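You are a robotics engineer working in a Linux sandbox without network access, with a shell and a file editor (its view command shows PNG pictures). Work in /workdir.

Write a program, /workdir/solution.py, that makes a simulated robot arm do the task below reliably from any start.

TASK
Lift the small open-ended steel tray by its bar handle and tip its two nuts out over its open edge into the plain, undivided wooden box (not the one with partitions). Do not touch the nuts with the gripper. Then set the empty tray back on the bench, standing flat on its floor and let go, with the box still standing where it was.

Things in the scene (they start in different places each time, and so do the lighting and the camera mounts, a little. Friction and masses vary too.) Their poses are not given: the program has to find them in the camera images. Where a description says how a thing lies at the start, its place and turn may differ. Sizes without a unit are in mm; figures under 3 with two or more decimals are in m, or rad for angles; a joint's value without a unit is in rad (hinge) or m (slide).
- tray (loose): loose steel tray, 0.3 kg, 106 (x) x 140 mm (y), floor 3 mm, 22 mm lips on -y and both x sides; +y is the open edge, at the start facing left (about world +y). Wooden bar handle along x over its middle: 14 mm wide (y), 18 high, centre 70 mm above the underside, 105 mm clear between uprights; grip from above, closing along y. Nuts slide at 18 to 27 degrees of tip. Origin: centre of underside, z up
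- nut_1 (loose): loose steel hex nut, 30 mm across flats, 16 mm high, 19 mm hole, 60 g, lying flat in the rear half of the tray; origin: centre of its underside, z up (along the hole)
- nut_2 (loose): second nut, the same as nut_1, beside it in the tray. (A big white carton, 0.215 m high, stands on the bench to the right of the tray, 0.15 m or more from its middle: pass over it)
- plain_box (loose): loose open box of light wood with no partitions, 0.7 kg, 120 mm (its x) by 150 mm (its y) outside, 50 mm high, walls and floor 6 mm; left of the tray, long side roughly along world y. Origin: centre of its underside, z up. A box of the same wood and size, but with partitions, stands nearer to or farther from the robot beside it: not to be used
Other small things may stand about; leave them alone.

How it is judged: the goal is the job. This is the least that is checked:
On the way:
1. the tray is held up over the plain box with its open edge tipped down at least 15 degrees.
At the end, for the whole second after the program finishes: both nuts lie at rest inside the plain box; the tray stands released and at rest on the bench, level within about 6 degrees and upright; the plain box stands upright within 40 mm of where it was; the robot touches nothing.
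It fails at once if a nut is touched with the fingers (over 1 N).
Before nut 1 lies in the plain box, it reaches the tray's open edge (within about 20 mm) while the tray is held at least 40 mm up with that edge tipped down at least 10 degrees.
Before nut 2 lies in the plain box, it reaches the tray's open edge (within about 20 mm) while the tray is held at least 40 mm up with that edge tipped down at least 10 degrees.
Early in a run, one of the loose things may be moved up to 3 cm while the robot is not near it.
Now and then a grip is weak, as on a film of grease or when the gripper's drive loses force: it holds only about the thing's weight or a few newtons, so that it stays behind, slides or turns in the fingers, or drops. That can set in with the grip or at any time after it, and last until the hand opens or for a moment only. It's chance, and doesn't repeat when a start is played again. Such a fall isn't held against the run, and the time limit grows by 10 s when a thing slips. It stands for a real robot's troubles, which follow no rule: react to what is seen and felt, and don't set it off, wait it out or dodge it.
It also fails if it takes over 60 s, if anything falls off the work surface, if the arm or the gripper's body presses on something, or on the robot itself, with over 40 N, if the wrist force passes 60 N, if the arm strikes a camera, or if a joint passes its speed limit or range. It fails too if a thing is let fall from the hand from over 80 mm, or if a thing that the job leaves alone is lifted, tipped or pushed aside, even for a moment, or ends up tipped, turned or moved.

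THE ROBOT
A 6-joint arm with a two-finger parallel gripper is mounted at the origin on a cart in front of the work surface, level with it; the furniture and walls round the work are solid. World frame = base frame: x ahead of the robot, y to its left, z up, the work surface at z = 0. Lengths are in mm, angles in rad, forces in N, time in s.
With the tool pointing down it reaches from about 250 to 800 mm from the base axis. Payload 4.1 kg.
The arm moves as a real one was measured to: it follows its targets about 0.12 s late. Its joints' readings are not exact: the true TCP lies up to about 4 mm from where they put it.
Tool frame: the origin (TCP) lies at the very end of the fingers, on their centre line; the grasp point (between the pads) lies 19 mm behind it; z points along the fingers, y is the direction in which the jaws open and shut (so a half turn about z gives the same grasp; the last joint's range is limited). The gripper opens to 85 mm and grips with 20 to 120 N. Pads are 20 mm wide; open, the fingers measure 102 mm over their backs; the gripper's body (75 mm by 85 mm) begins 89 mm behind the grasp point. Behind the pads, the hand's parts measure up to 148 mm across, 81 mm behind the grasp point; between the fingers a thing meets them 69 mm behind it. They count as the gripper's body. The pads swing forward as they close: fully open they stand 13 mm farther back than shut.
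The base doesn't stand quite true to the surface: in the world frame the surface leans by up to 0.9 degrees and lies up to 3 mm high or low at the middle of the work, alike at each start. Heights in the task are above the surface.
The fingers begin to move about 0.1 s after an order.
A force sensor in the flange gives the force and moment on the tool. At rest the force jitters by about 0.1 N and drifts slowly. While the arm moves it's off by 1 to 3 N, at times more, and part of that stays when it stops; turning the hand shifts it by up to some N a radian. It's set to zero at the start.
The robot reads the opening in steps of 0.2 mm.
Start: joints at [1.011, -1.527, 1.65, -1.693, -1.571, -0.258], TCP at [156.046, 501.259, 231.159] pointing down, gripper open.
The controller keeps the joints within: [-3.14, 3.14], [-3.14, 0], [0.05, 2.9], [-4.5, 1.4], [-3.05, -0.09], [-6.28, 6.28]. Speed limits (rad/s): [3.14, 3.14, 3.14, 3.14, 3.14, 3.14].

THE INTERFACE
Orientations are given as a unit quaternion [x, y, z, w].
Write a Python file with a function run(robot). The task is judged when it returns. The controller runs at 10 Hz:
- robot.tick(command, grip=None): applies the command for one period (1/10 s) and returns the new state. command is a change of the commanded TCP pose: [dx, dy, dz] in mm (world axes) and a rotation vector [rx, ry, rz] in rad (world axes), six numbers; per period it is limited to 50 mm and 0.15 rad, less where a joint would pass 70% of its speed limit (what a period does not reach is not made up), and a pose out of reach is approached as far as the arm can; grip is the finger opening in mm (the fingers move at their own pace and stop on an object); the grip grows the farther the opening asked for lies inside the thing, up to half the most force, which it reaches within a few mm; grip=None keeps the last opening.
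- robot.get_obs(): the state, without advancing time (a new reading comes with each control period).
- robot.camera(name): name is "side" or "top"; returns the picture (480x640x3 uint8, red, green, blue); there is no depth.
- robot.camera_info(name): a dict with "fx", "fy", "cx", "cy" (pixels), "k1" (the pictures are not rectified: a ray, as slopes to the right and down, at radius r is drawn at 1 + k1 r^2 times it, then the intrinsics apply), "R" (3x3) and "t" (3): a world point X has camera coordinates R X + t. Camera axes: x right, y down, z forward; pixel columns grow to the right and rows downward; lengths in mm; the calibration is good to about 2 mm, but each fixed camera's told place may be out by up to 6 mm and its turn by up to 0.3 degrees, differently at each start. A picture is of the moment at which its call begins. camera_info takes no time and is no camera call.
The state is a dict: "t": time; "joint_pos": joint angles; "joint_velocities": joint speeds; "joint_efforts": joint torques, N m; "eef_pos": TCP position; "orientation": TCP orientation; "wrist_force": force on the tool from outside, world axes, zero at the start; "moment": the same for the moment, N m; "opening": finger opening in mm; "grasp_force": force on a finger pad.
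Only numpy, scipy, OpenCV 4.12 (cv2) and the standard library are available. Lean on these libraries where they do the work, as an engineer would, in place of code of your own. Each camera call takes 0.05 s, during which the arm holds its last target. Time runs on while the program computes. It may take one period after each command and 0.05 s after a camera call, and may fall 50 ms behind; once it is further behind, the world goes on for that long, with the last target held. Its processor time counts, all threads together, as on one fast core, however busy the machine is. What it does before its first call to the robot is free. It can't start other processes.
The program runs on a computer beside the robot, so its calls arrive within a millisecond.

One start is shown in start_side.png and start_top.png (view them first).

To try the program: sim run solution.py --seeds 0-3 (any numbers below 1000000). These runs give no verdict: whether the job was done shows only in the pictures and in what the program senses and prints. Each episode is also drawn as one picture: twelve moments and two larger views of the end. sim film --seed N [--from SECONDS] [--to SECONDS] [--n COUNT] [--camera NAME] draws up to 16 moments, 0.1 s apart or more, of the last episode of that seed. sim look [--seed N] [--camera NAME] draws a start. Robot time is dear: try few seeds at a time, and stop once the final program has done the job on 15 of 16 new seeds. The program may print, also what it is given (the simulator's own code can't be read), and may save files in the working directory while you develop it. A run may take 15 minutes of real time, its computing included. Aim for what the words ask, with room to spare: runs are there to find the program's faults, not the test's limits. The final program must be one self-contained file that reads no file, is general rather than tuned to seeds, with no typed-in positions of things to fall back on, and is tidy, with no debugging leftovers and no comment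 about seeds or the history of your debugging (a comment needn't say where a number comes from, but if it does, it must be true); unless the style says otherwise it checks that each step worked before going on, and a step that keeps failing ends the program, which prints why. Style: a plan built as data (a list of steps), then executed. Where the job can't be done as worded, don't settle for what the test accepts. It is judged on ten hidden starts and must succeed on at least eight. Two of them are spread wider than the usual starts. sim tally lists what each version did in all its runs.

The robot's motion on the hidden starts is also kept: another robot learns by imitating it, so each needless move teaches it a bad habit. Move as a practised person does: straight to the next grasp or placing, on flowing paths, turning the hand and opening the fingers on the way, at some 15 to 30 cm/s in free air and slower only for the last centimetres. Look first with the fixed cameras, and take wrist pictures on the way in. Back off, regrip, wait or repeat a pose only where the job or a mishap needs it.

View /workdir/start_side.png

View /workdir/start_top.png

```bash
cd /workdir; ls -la; sim --help; sim run --help; sim look --help; sim film --help; nproc; python3 -V
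```

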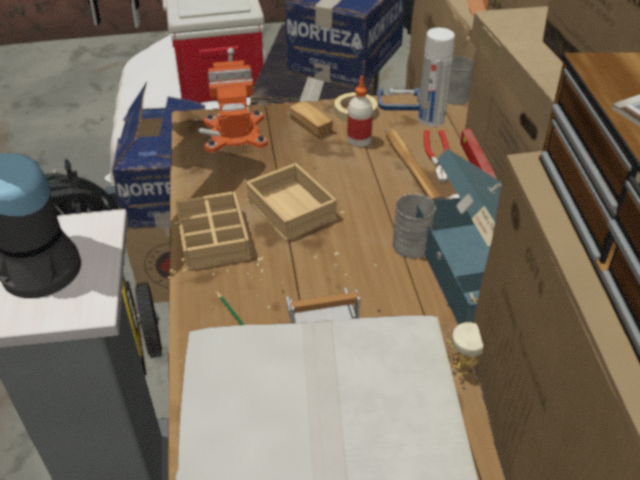

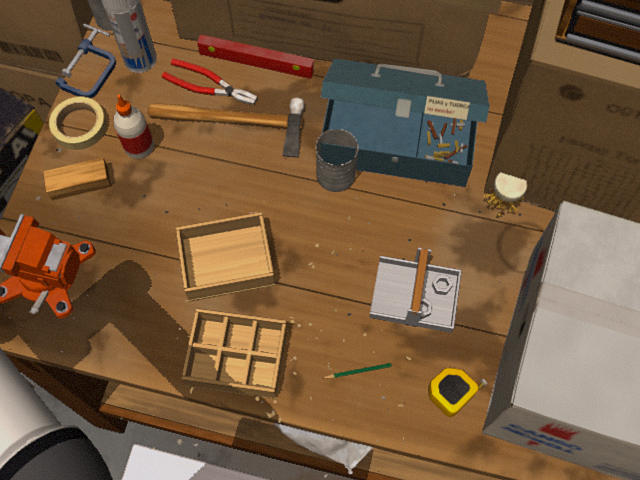

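```text
total 1004
drwxr-xr-x  3 agent agent   4096 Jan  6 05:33 .
drwxr-xr-x 23 root  root    4096 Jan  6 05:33 ..
drwxr-xr-x  2 agent agent   4096 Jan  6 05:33 pics
-rw-r--r--  1 agent agent 459082 Jan  1  1970 start_side.png
-rw-r--r--  1 agent agent 552875 Jan  1  1970 start_top.png
usage: sim [-h] {run,look,film,tally} ...

positional arguments:
  {run,look,film,tally}

options:
  -h, --help            show this help message and exit
usage: sim run [-h] [--seeds SEEDS] [--film] program

positional arguments:
  program

options:
  -h, --help     show this help message and exit
  --seeds SEEDS
  --film
usage: sim look [-h] [--seed SEED] [--camera CAMERA]

options:
  -h, --help       show this help message and exit
  --seed SEED
  --camera CAMERA
usage: sim film [-h] [--seed SEED] [--from START] [--to STOP] [--n N]
                [--camera CAMERA]

options:
  -h, --help       show this help message and exit
  --seed SEED
  --from START
  --to STOP
  --n N
  --camera CAMERA
4
Python 3.13.15
```

```bash
cd /workdir; mkdir -p d; cat > cap.py <<'E'
import numpy as np, cv2, pickle, time, os
def run(robot):
    o=robot.get_obs()
    d={'obs':o}
    for n in('top','side'):
        d[n]=robot.camera(n); d[n+'_info']=robot.camera_info(n)
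    d['top2']=robot.camera('top')
    k=len(os.listdir('/workdir/d'))
    pickle.dump(d,open('/workdir/d/%d.pkl'%time.time_ns(),'wb'))
    print(o,d['top_info'],d['side_info'])
E
time sim run cap.py --seeds 0-1; ls d pics; sim tally; time sim look --seed 2
```

```text
seed 0: ran (1.45 s)
  peaks (forces smoothed over 0.04 s; joint_speed as a share of its limit): {'wrist_N': 0.02, 'joint_speed': 0.0}
  printed:
    {'t': 0.0, 'joint_pos': array([ 1.010892, -1.527108,  1.649616, -1.6932  , -1.5708  , -0.25812 ]), 'joint_velocities': array([ 0.00202617, -0.00058898, -0.00369988, -0.00088889, -0.00259778,
           -0.00047193]), 'joint_efforts': array([ 4.27391324e-01, -2.47772007e+01, -2.29273481e+01, -2.55428552e+00,
            1.77735117e-02,  2.00254517e-02]), 'eef_pos': array([156.04642536, 501.25278386, 231.1549386 ]), 'orientation': array([ 8.05364627e-01,  5.92779736e-01, -4.78368463e-05,  2.08813141e-05]), 'wrist_force': array([0., 0., 0.]), 'moment': array([-3.86736481e-05, -5.44150584e-04,  3.29162347e-04]), 'grasp_force': 0.0, 'opening': 85.428} {'fx': 789.8020773400395, 'fy': 789.8020773400395, 'cx': 323.92352480239856, 'cy': 255.60193370723493, 'k1': -0.07158196643993091, 'R': array([[ 0.27493607, -0.96139619,  0.01129239],
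           [-0.87367394, -0.2547183 , -0.41450264],
           [ 0.40137764,  0.10409586, -0.90997804]]), 't': array([-180.46618199,  471.41511163, 1142.01317816])} {'fx': 708.733227750458, 'fy': 708.733227750458, 'cx': 324.35547065275637, 'cy': 236.77704611310637, 'k1': -0.10833910405048575, 'R': array([[ 0.98342701, -0.18125608, -0.00418804],
           [-0.12507092, -0.66150231, -0.7394403 ],
           [ 0.13125765,  0.72770937, -0.67320911]]), 't': array([-512.1022741 ,   54.28495267, 1311.83462766])}
seed 1: ran (1.45 s)
  peaks (forces smoothed over 0.04 s; joint_speed as a share of its limit): {'wrist_N': 0.02, 'joint_speed': 0.0}
  printed:
    {'t': 0.0, 'joint_pos': array([ 1.010904, -1.527096,  1.649604, -1.693212, -1.5708  , -0.258096]), 'joint_velocities': array([-0.00032422,  0.00106788, -0.00319858,  0.00038423,  0.00394262,
            0.00249372]), 'joint_efforts': array([  0.43824817, -24.84285197, -22.90256897,  -2.54685044,
             0.07309759,   0.04662176]), 'eef_pos': array([156.04508265, 501.26211066, 231.15591546]), 'orientation': array([ 8.05368184e-01,  5.92774904e-01, -4.22565157e-05,  1.86767035e-05]), 'wrist_force': array([0., 0., 0.]), 'moment': array([0.00630701, 0.00420443, 0.00237655]), 'grasp_force': 0.0, 'opening': 85.428} {'fx': 789.8020773400395, 'fy': 789.8020773400395, 'cx': 323.92352480239856, 'cy': 255.60193370723493, 'k1': -0.07158196643993091, 'R': array([[ 0.25128403, -0.96791091, -0.002191  ],
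           [-0.89033971, -0.23025628, -0.39278143],
           [ 0.37967294,  0.10065043, -0.91962924]]), 't': array([-175.18192862,  444.4677637 , 1150.49491298])} {'fx': 708.733227750458, 'fy': 708.733227750458, 'cx': 324.35547065275637, 'cy': 236.77704611310637, 'k1': -0.10833910405048575, 'R': array([[ 0.9871935 , -0.15943007,  0.00557221],
           [-0.10702031, -0.68776612, -0.7180003 ],
           [ 0.11830321,  0.70820888, -0.69602049]]), 't': array([-516.65660141,   24.04167242, 1328.11602742])}
2 run
d:
1799213613902002982.pkl
1799213613956971818.pkl

pics:
version 1, cap.py: 2 runs, on seeds 0-1; peak wrist force 0 N, highest fall 0 mm, largest shift of a thing to be left alone 0 mm
The program as it stands hasn't run.
picture: /workdir/pics/look_1.png

real	0m7.015s
user	0m0.022s
sys	0m0.007s

real	0m2.490s
user	0m0.026s
sys	0m0.005s
```

```bash
cd /workdir; sed -i '/print/d' cap.py; sim run cap.py --seeds 2-19 >/dev/null; cat > ld.py <<'E'
import pickle,glob,numpy as np,cv2
D=[pickle.load(open(f,'rb')) for f in sorted(glob.glob('/workdir/d/*.pkl'))]
E
python3 -c "
from ld import *
print(len(D))
for j in range(0,20,6):
  ims=[d['top'][...,::-1] for d in D[j:j+6]]
  while len(ims)<6: ims.append(ims[0]*0)
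  cv2.imwrite('m%d.png'%(j//6),np.vstack([np.hstack(ims[:3]),np.hstack(ims[3:])]))
ims=[d['side'][...,::-1] for d in D[:6]]
cv2.imwrite('s.png',np.vstack([np.hstack(ims[:3]),np.hstack(ims[3:])]))
for d in D: 
  print([(-d[n]['R'].T@d[n]['t']).round() for n in ('top_info','side_info')])
"
```

View /workdir/m0.png

View /workdir/m1.png

View /workdir/m2.png

View /workdir/s.png

```text
20
[array([   3., -172., 1237.]), array([  338., -1012.,   921.])]
[array([   3., -183., 1232.]), array([  355., -1006.,   945.])]
[array([ -11., -190., 1261.]), array([  361., -1012.,   940.])]
[array([   4., -191., 1256.]), array([  338., -1014.,   936.])]
[array([ -21., -184., 1259.]), array([  367., -1017.,   931.])]
[array([   5., -185., 1229.]), array([  345., -1005.,   945.])]
[array([ -13., -203., 1260.]), array([  341., -1016.,   945.])]
[array([   4., -174., 1229.]), array([  340., -1031.,   916.])]
[array([ -23., -189., 1256.]), array([  357., -1031.,   928.])]
[array([ -22., -178., 1250.]), array([  366., -1003.,   938.])]
[array([  -8., -188., 1262.]), array([ 353., -991.,  921.])]
[array([ -20., -186., 1230.]), array([  343., -1014.,   926.])]
[array([ -16., -192., 1262.]), array([  361., -1023.,   941.])]
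[array([   3., -199., 1239.]), array([  365., -1029.,   926.])]
[array([ -21., -189., 1230.]), array([ 371., -997.,  926.])]
[array([ -17., -200., 1229.]), array([  371., -1028.,   939.])]
[array([ -23., -189., 1261.]), array([  372., -1020.,   940.])]
[array([   0., -177., 1228.]), array([  348., -1031.,   940.])]
[array([ -26., -196., 1255.]), array([  343., -1013.,   955.])]
[array([ -16., -194., 1258.]), array([ 346., -997.,  925.])]
```

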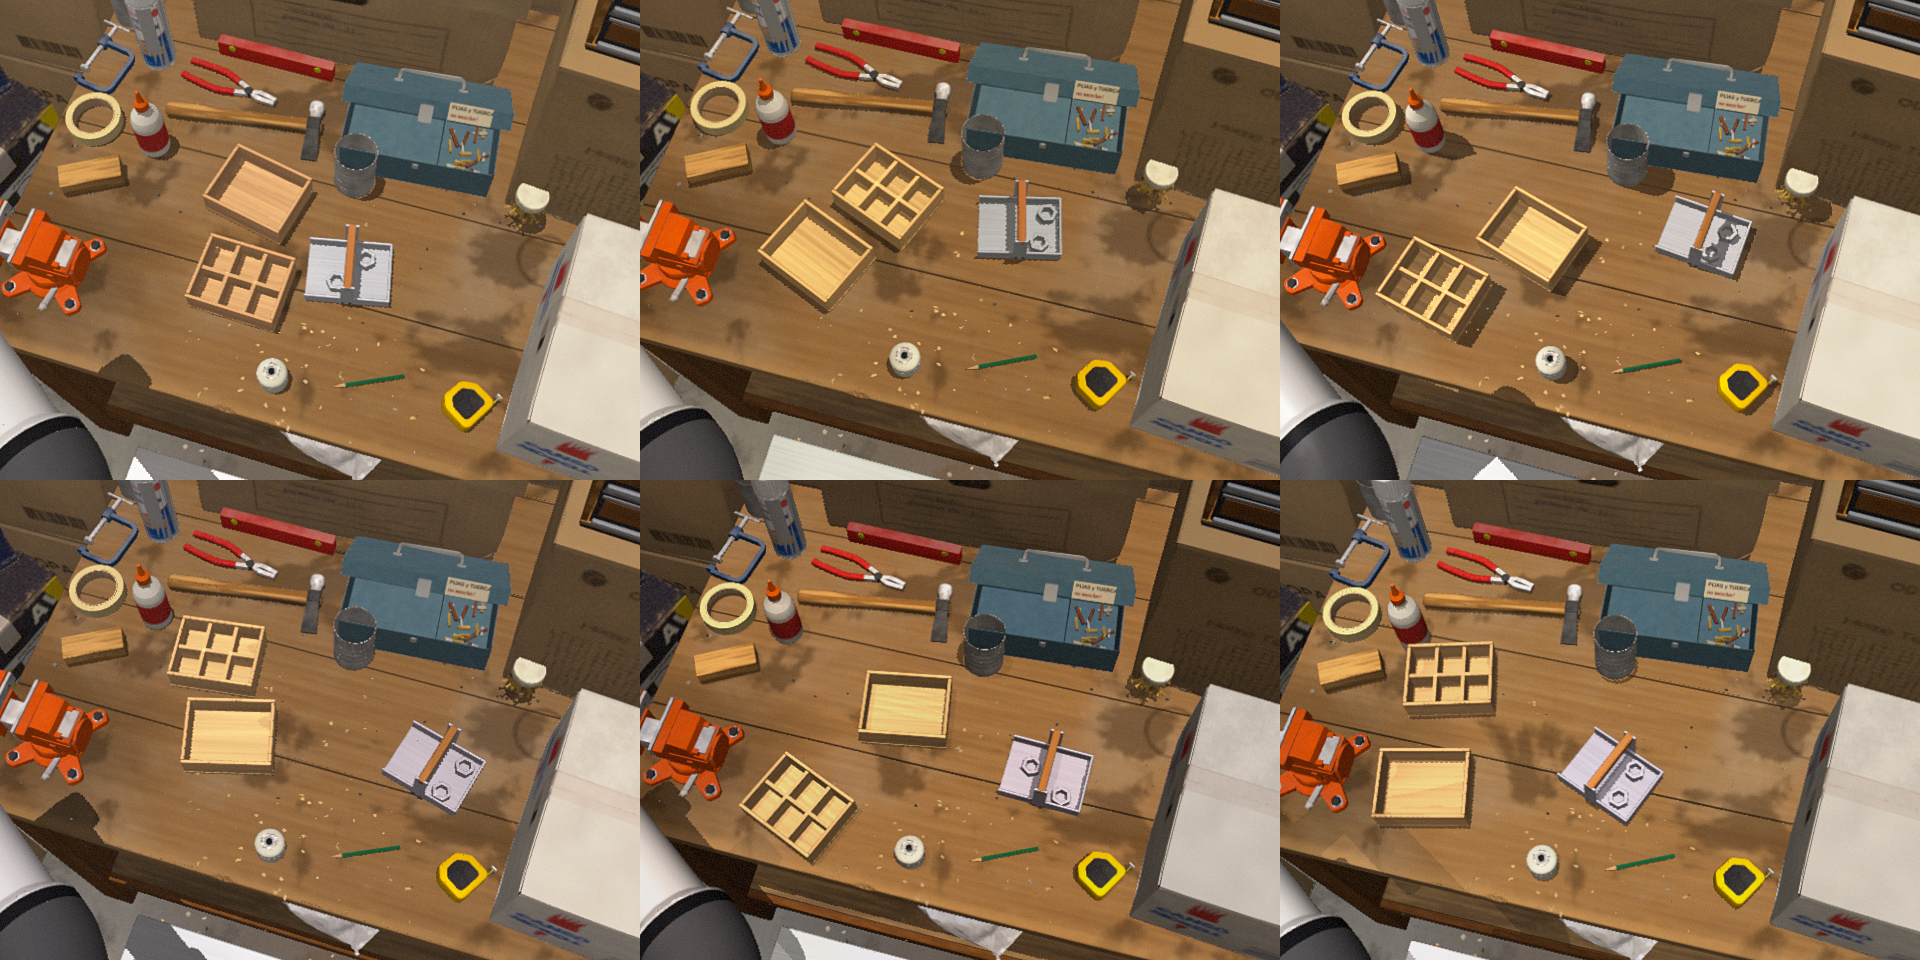

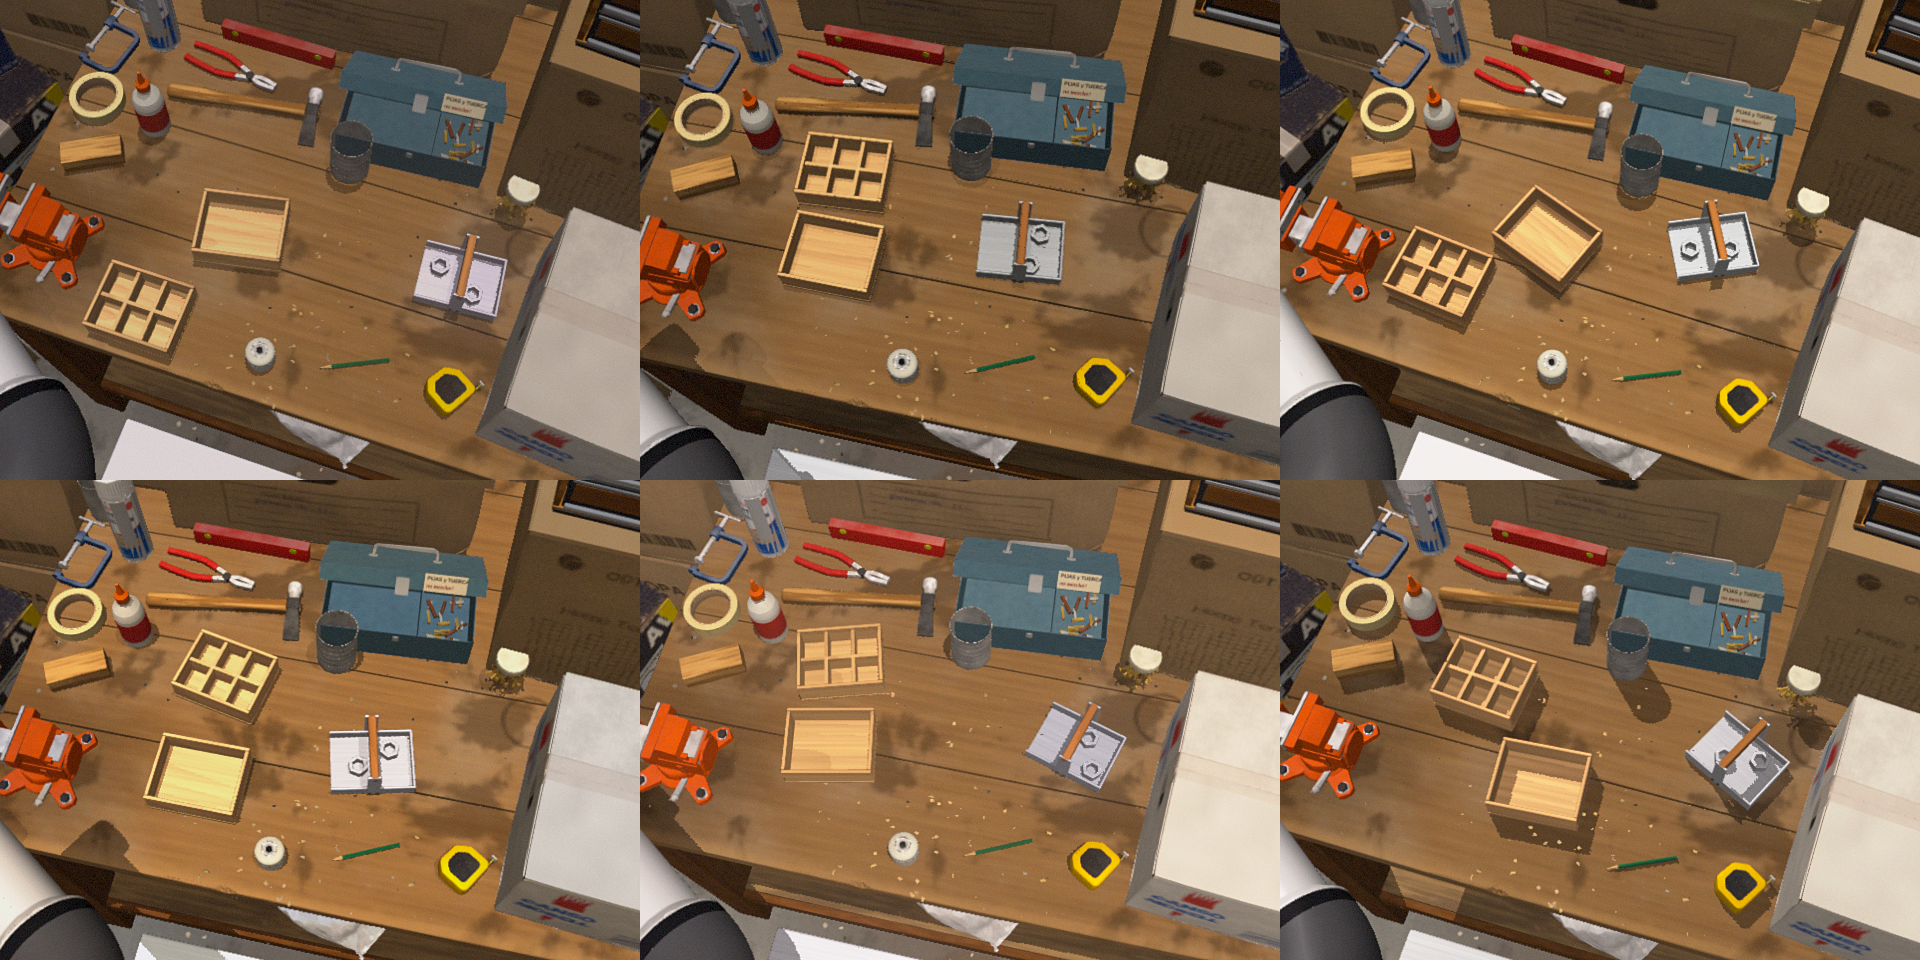

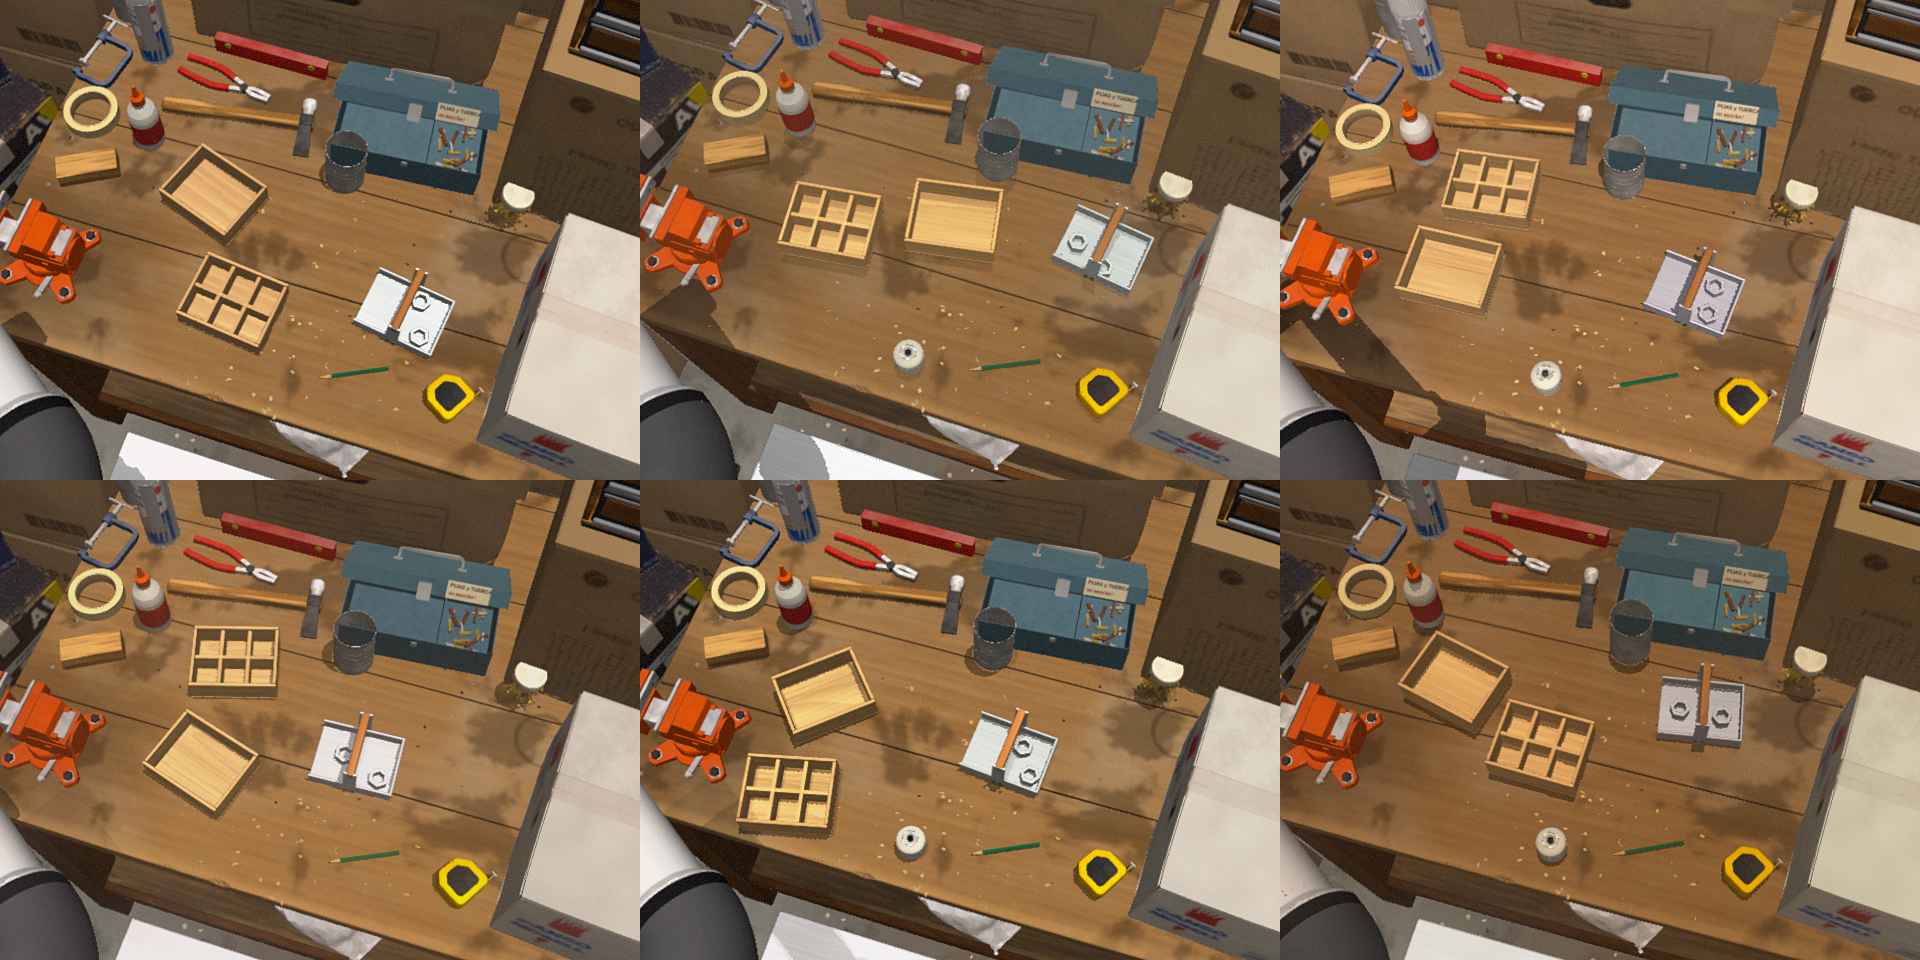

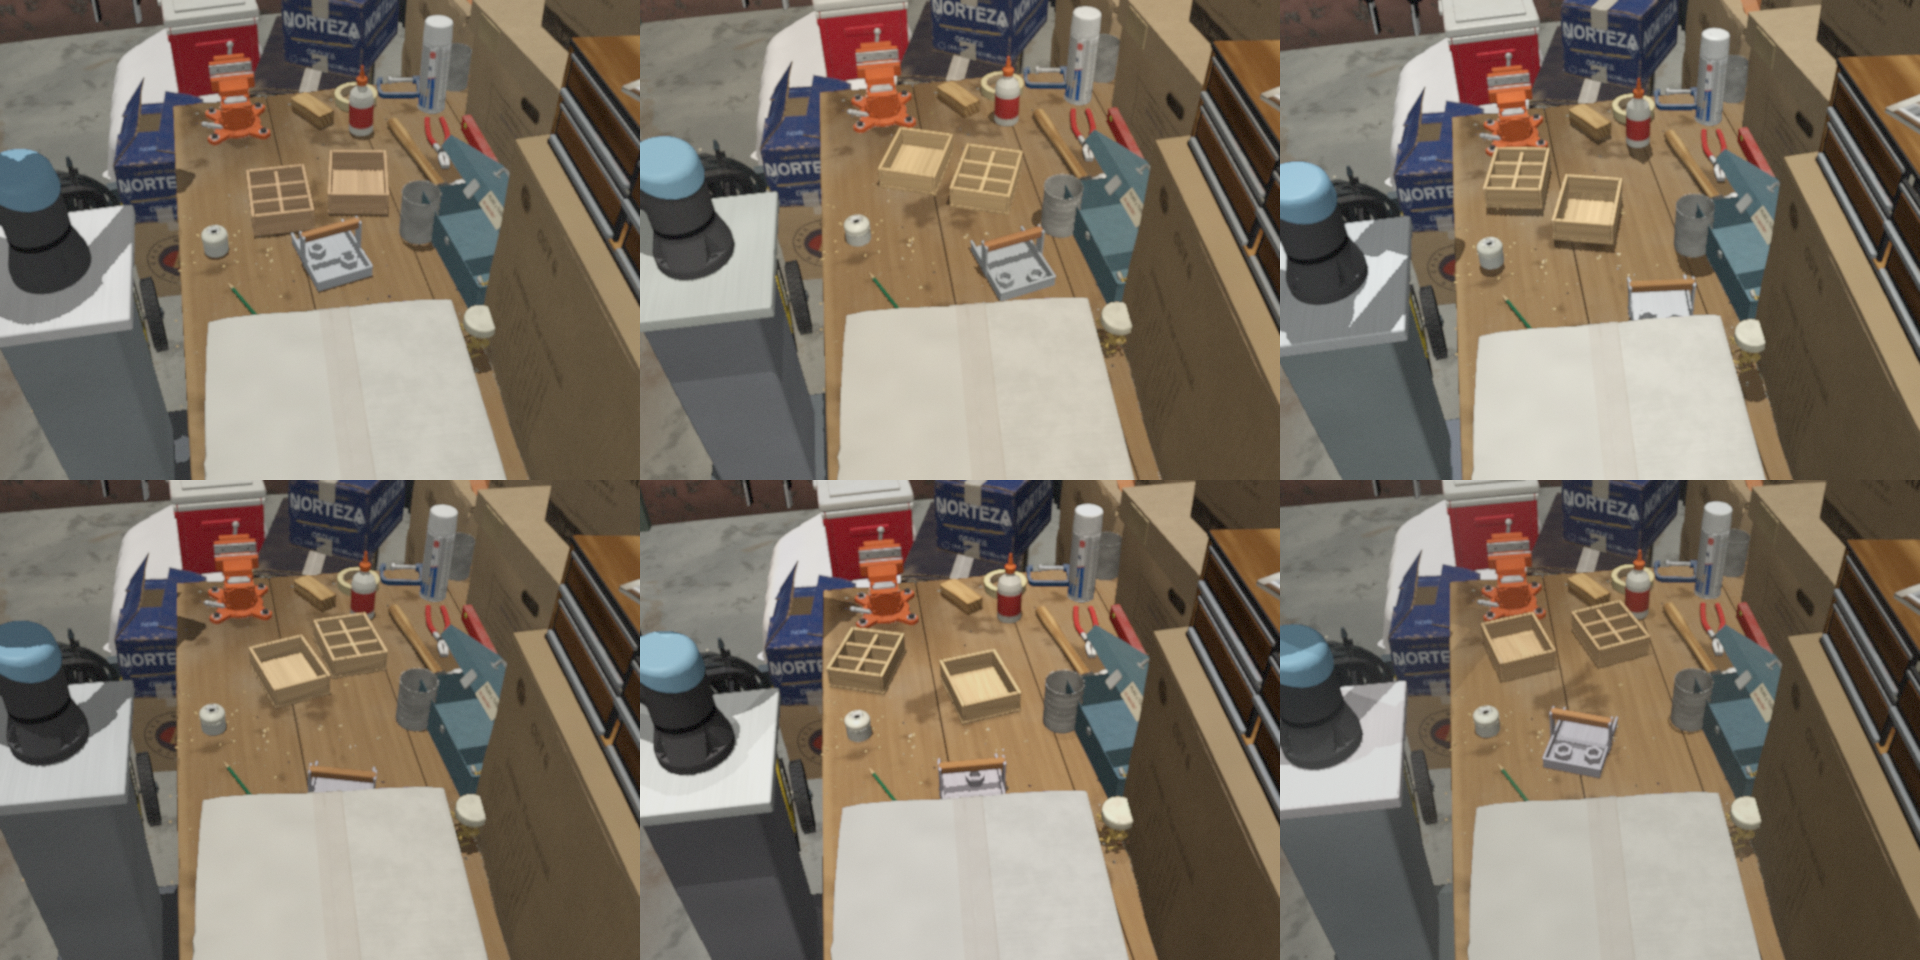

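```bash
cd /workdir; cat >> ld.py <<'E'
def proj(c,P):
    q=np.asarray(P,float)@c['R'].T+c['t']; s=q[...,:2]/q[...,2:]
    s=s*(1+c['k1']*(s**2).sum(-1,keepdims=True))
    return s*[c['fx'],c['fy']]+[c['cx'],c['cy']]
def rect(im,c,z,x0,x1,y0,y1,r=1):
    X,Y=np.meshgrid(np.arange(x1,x0,-r),np.arange(y1,y0,-r),indexing='ij')
    m=proj(c,np.stack([X,Y,X*0+z],-1)).astype('f4')
    return cv2.remap(im,m[...,0],m[...,1],cv2.INTER_CUBIC)
E
python3 -c "
from ld import *
a=[]
for i,(u,v) in {0:(350,265),3:(435,285),8:(432,243),11:(457,278),10:(435,262),12:(405,310)}.items():
  a.append(cv2.resize(D[i]['top'][v-60:v+60,u-64:u+64,::-1],None,fx=5,fy=5,interpolation=cv2.INTER_CUBIC))
cv2.imwrite('z.png',np.vstack([np.hstack(a[:3]),np.hstack(a[3:])]))
a=[]
for i in (10,11):
  r=rect(D[i]['top'],D[i]['top_info'],50,200,950,-500,500)[...,::-1].copy()
  for x in range(200,950,100): cv2.putText(r,'x%d'%x,(0,950-x),0,.5,(0,255,0)); cv2.line(r,(0,950-x),(30,950-x),(0,255,0))
  for y in range(-500,500,100): cv2.putText(r,'y%d'%y,(500-y,20),0,.5,(0,255,0));cv2.line(r,(500-y,0),(500-y,30),(0,255,0))
  a.append(r)
cv2.imwrite('r.png',np.hstack(a))
print(np.std(D[0]['top'].astype(float)-D[0]['top2']))
"
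```

View /workdir/z.png

View /workdir/r.png

```text
4.09803482782063
```

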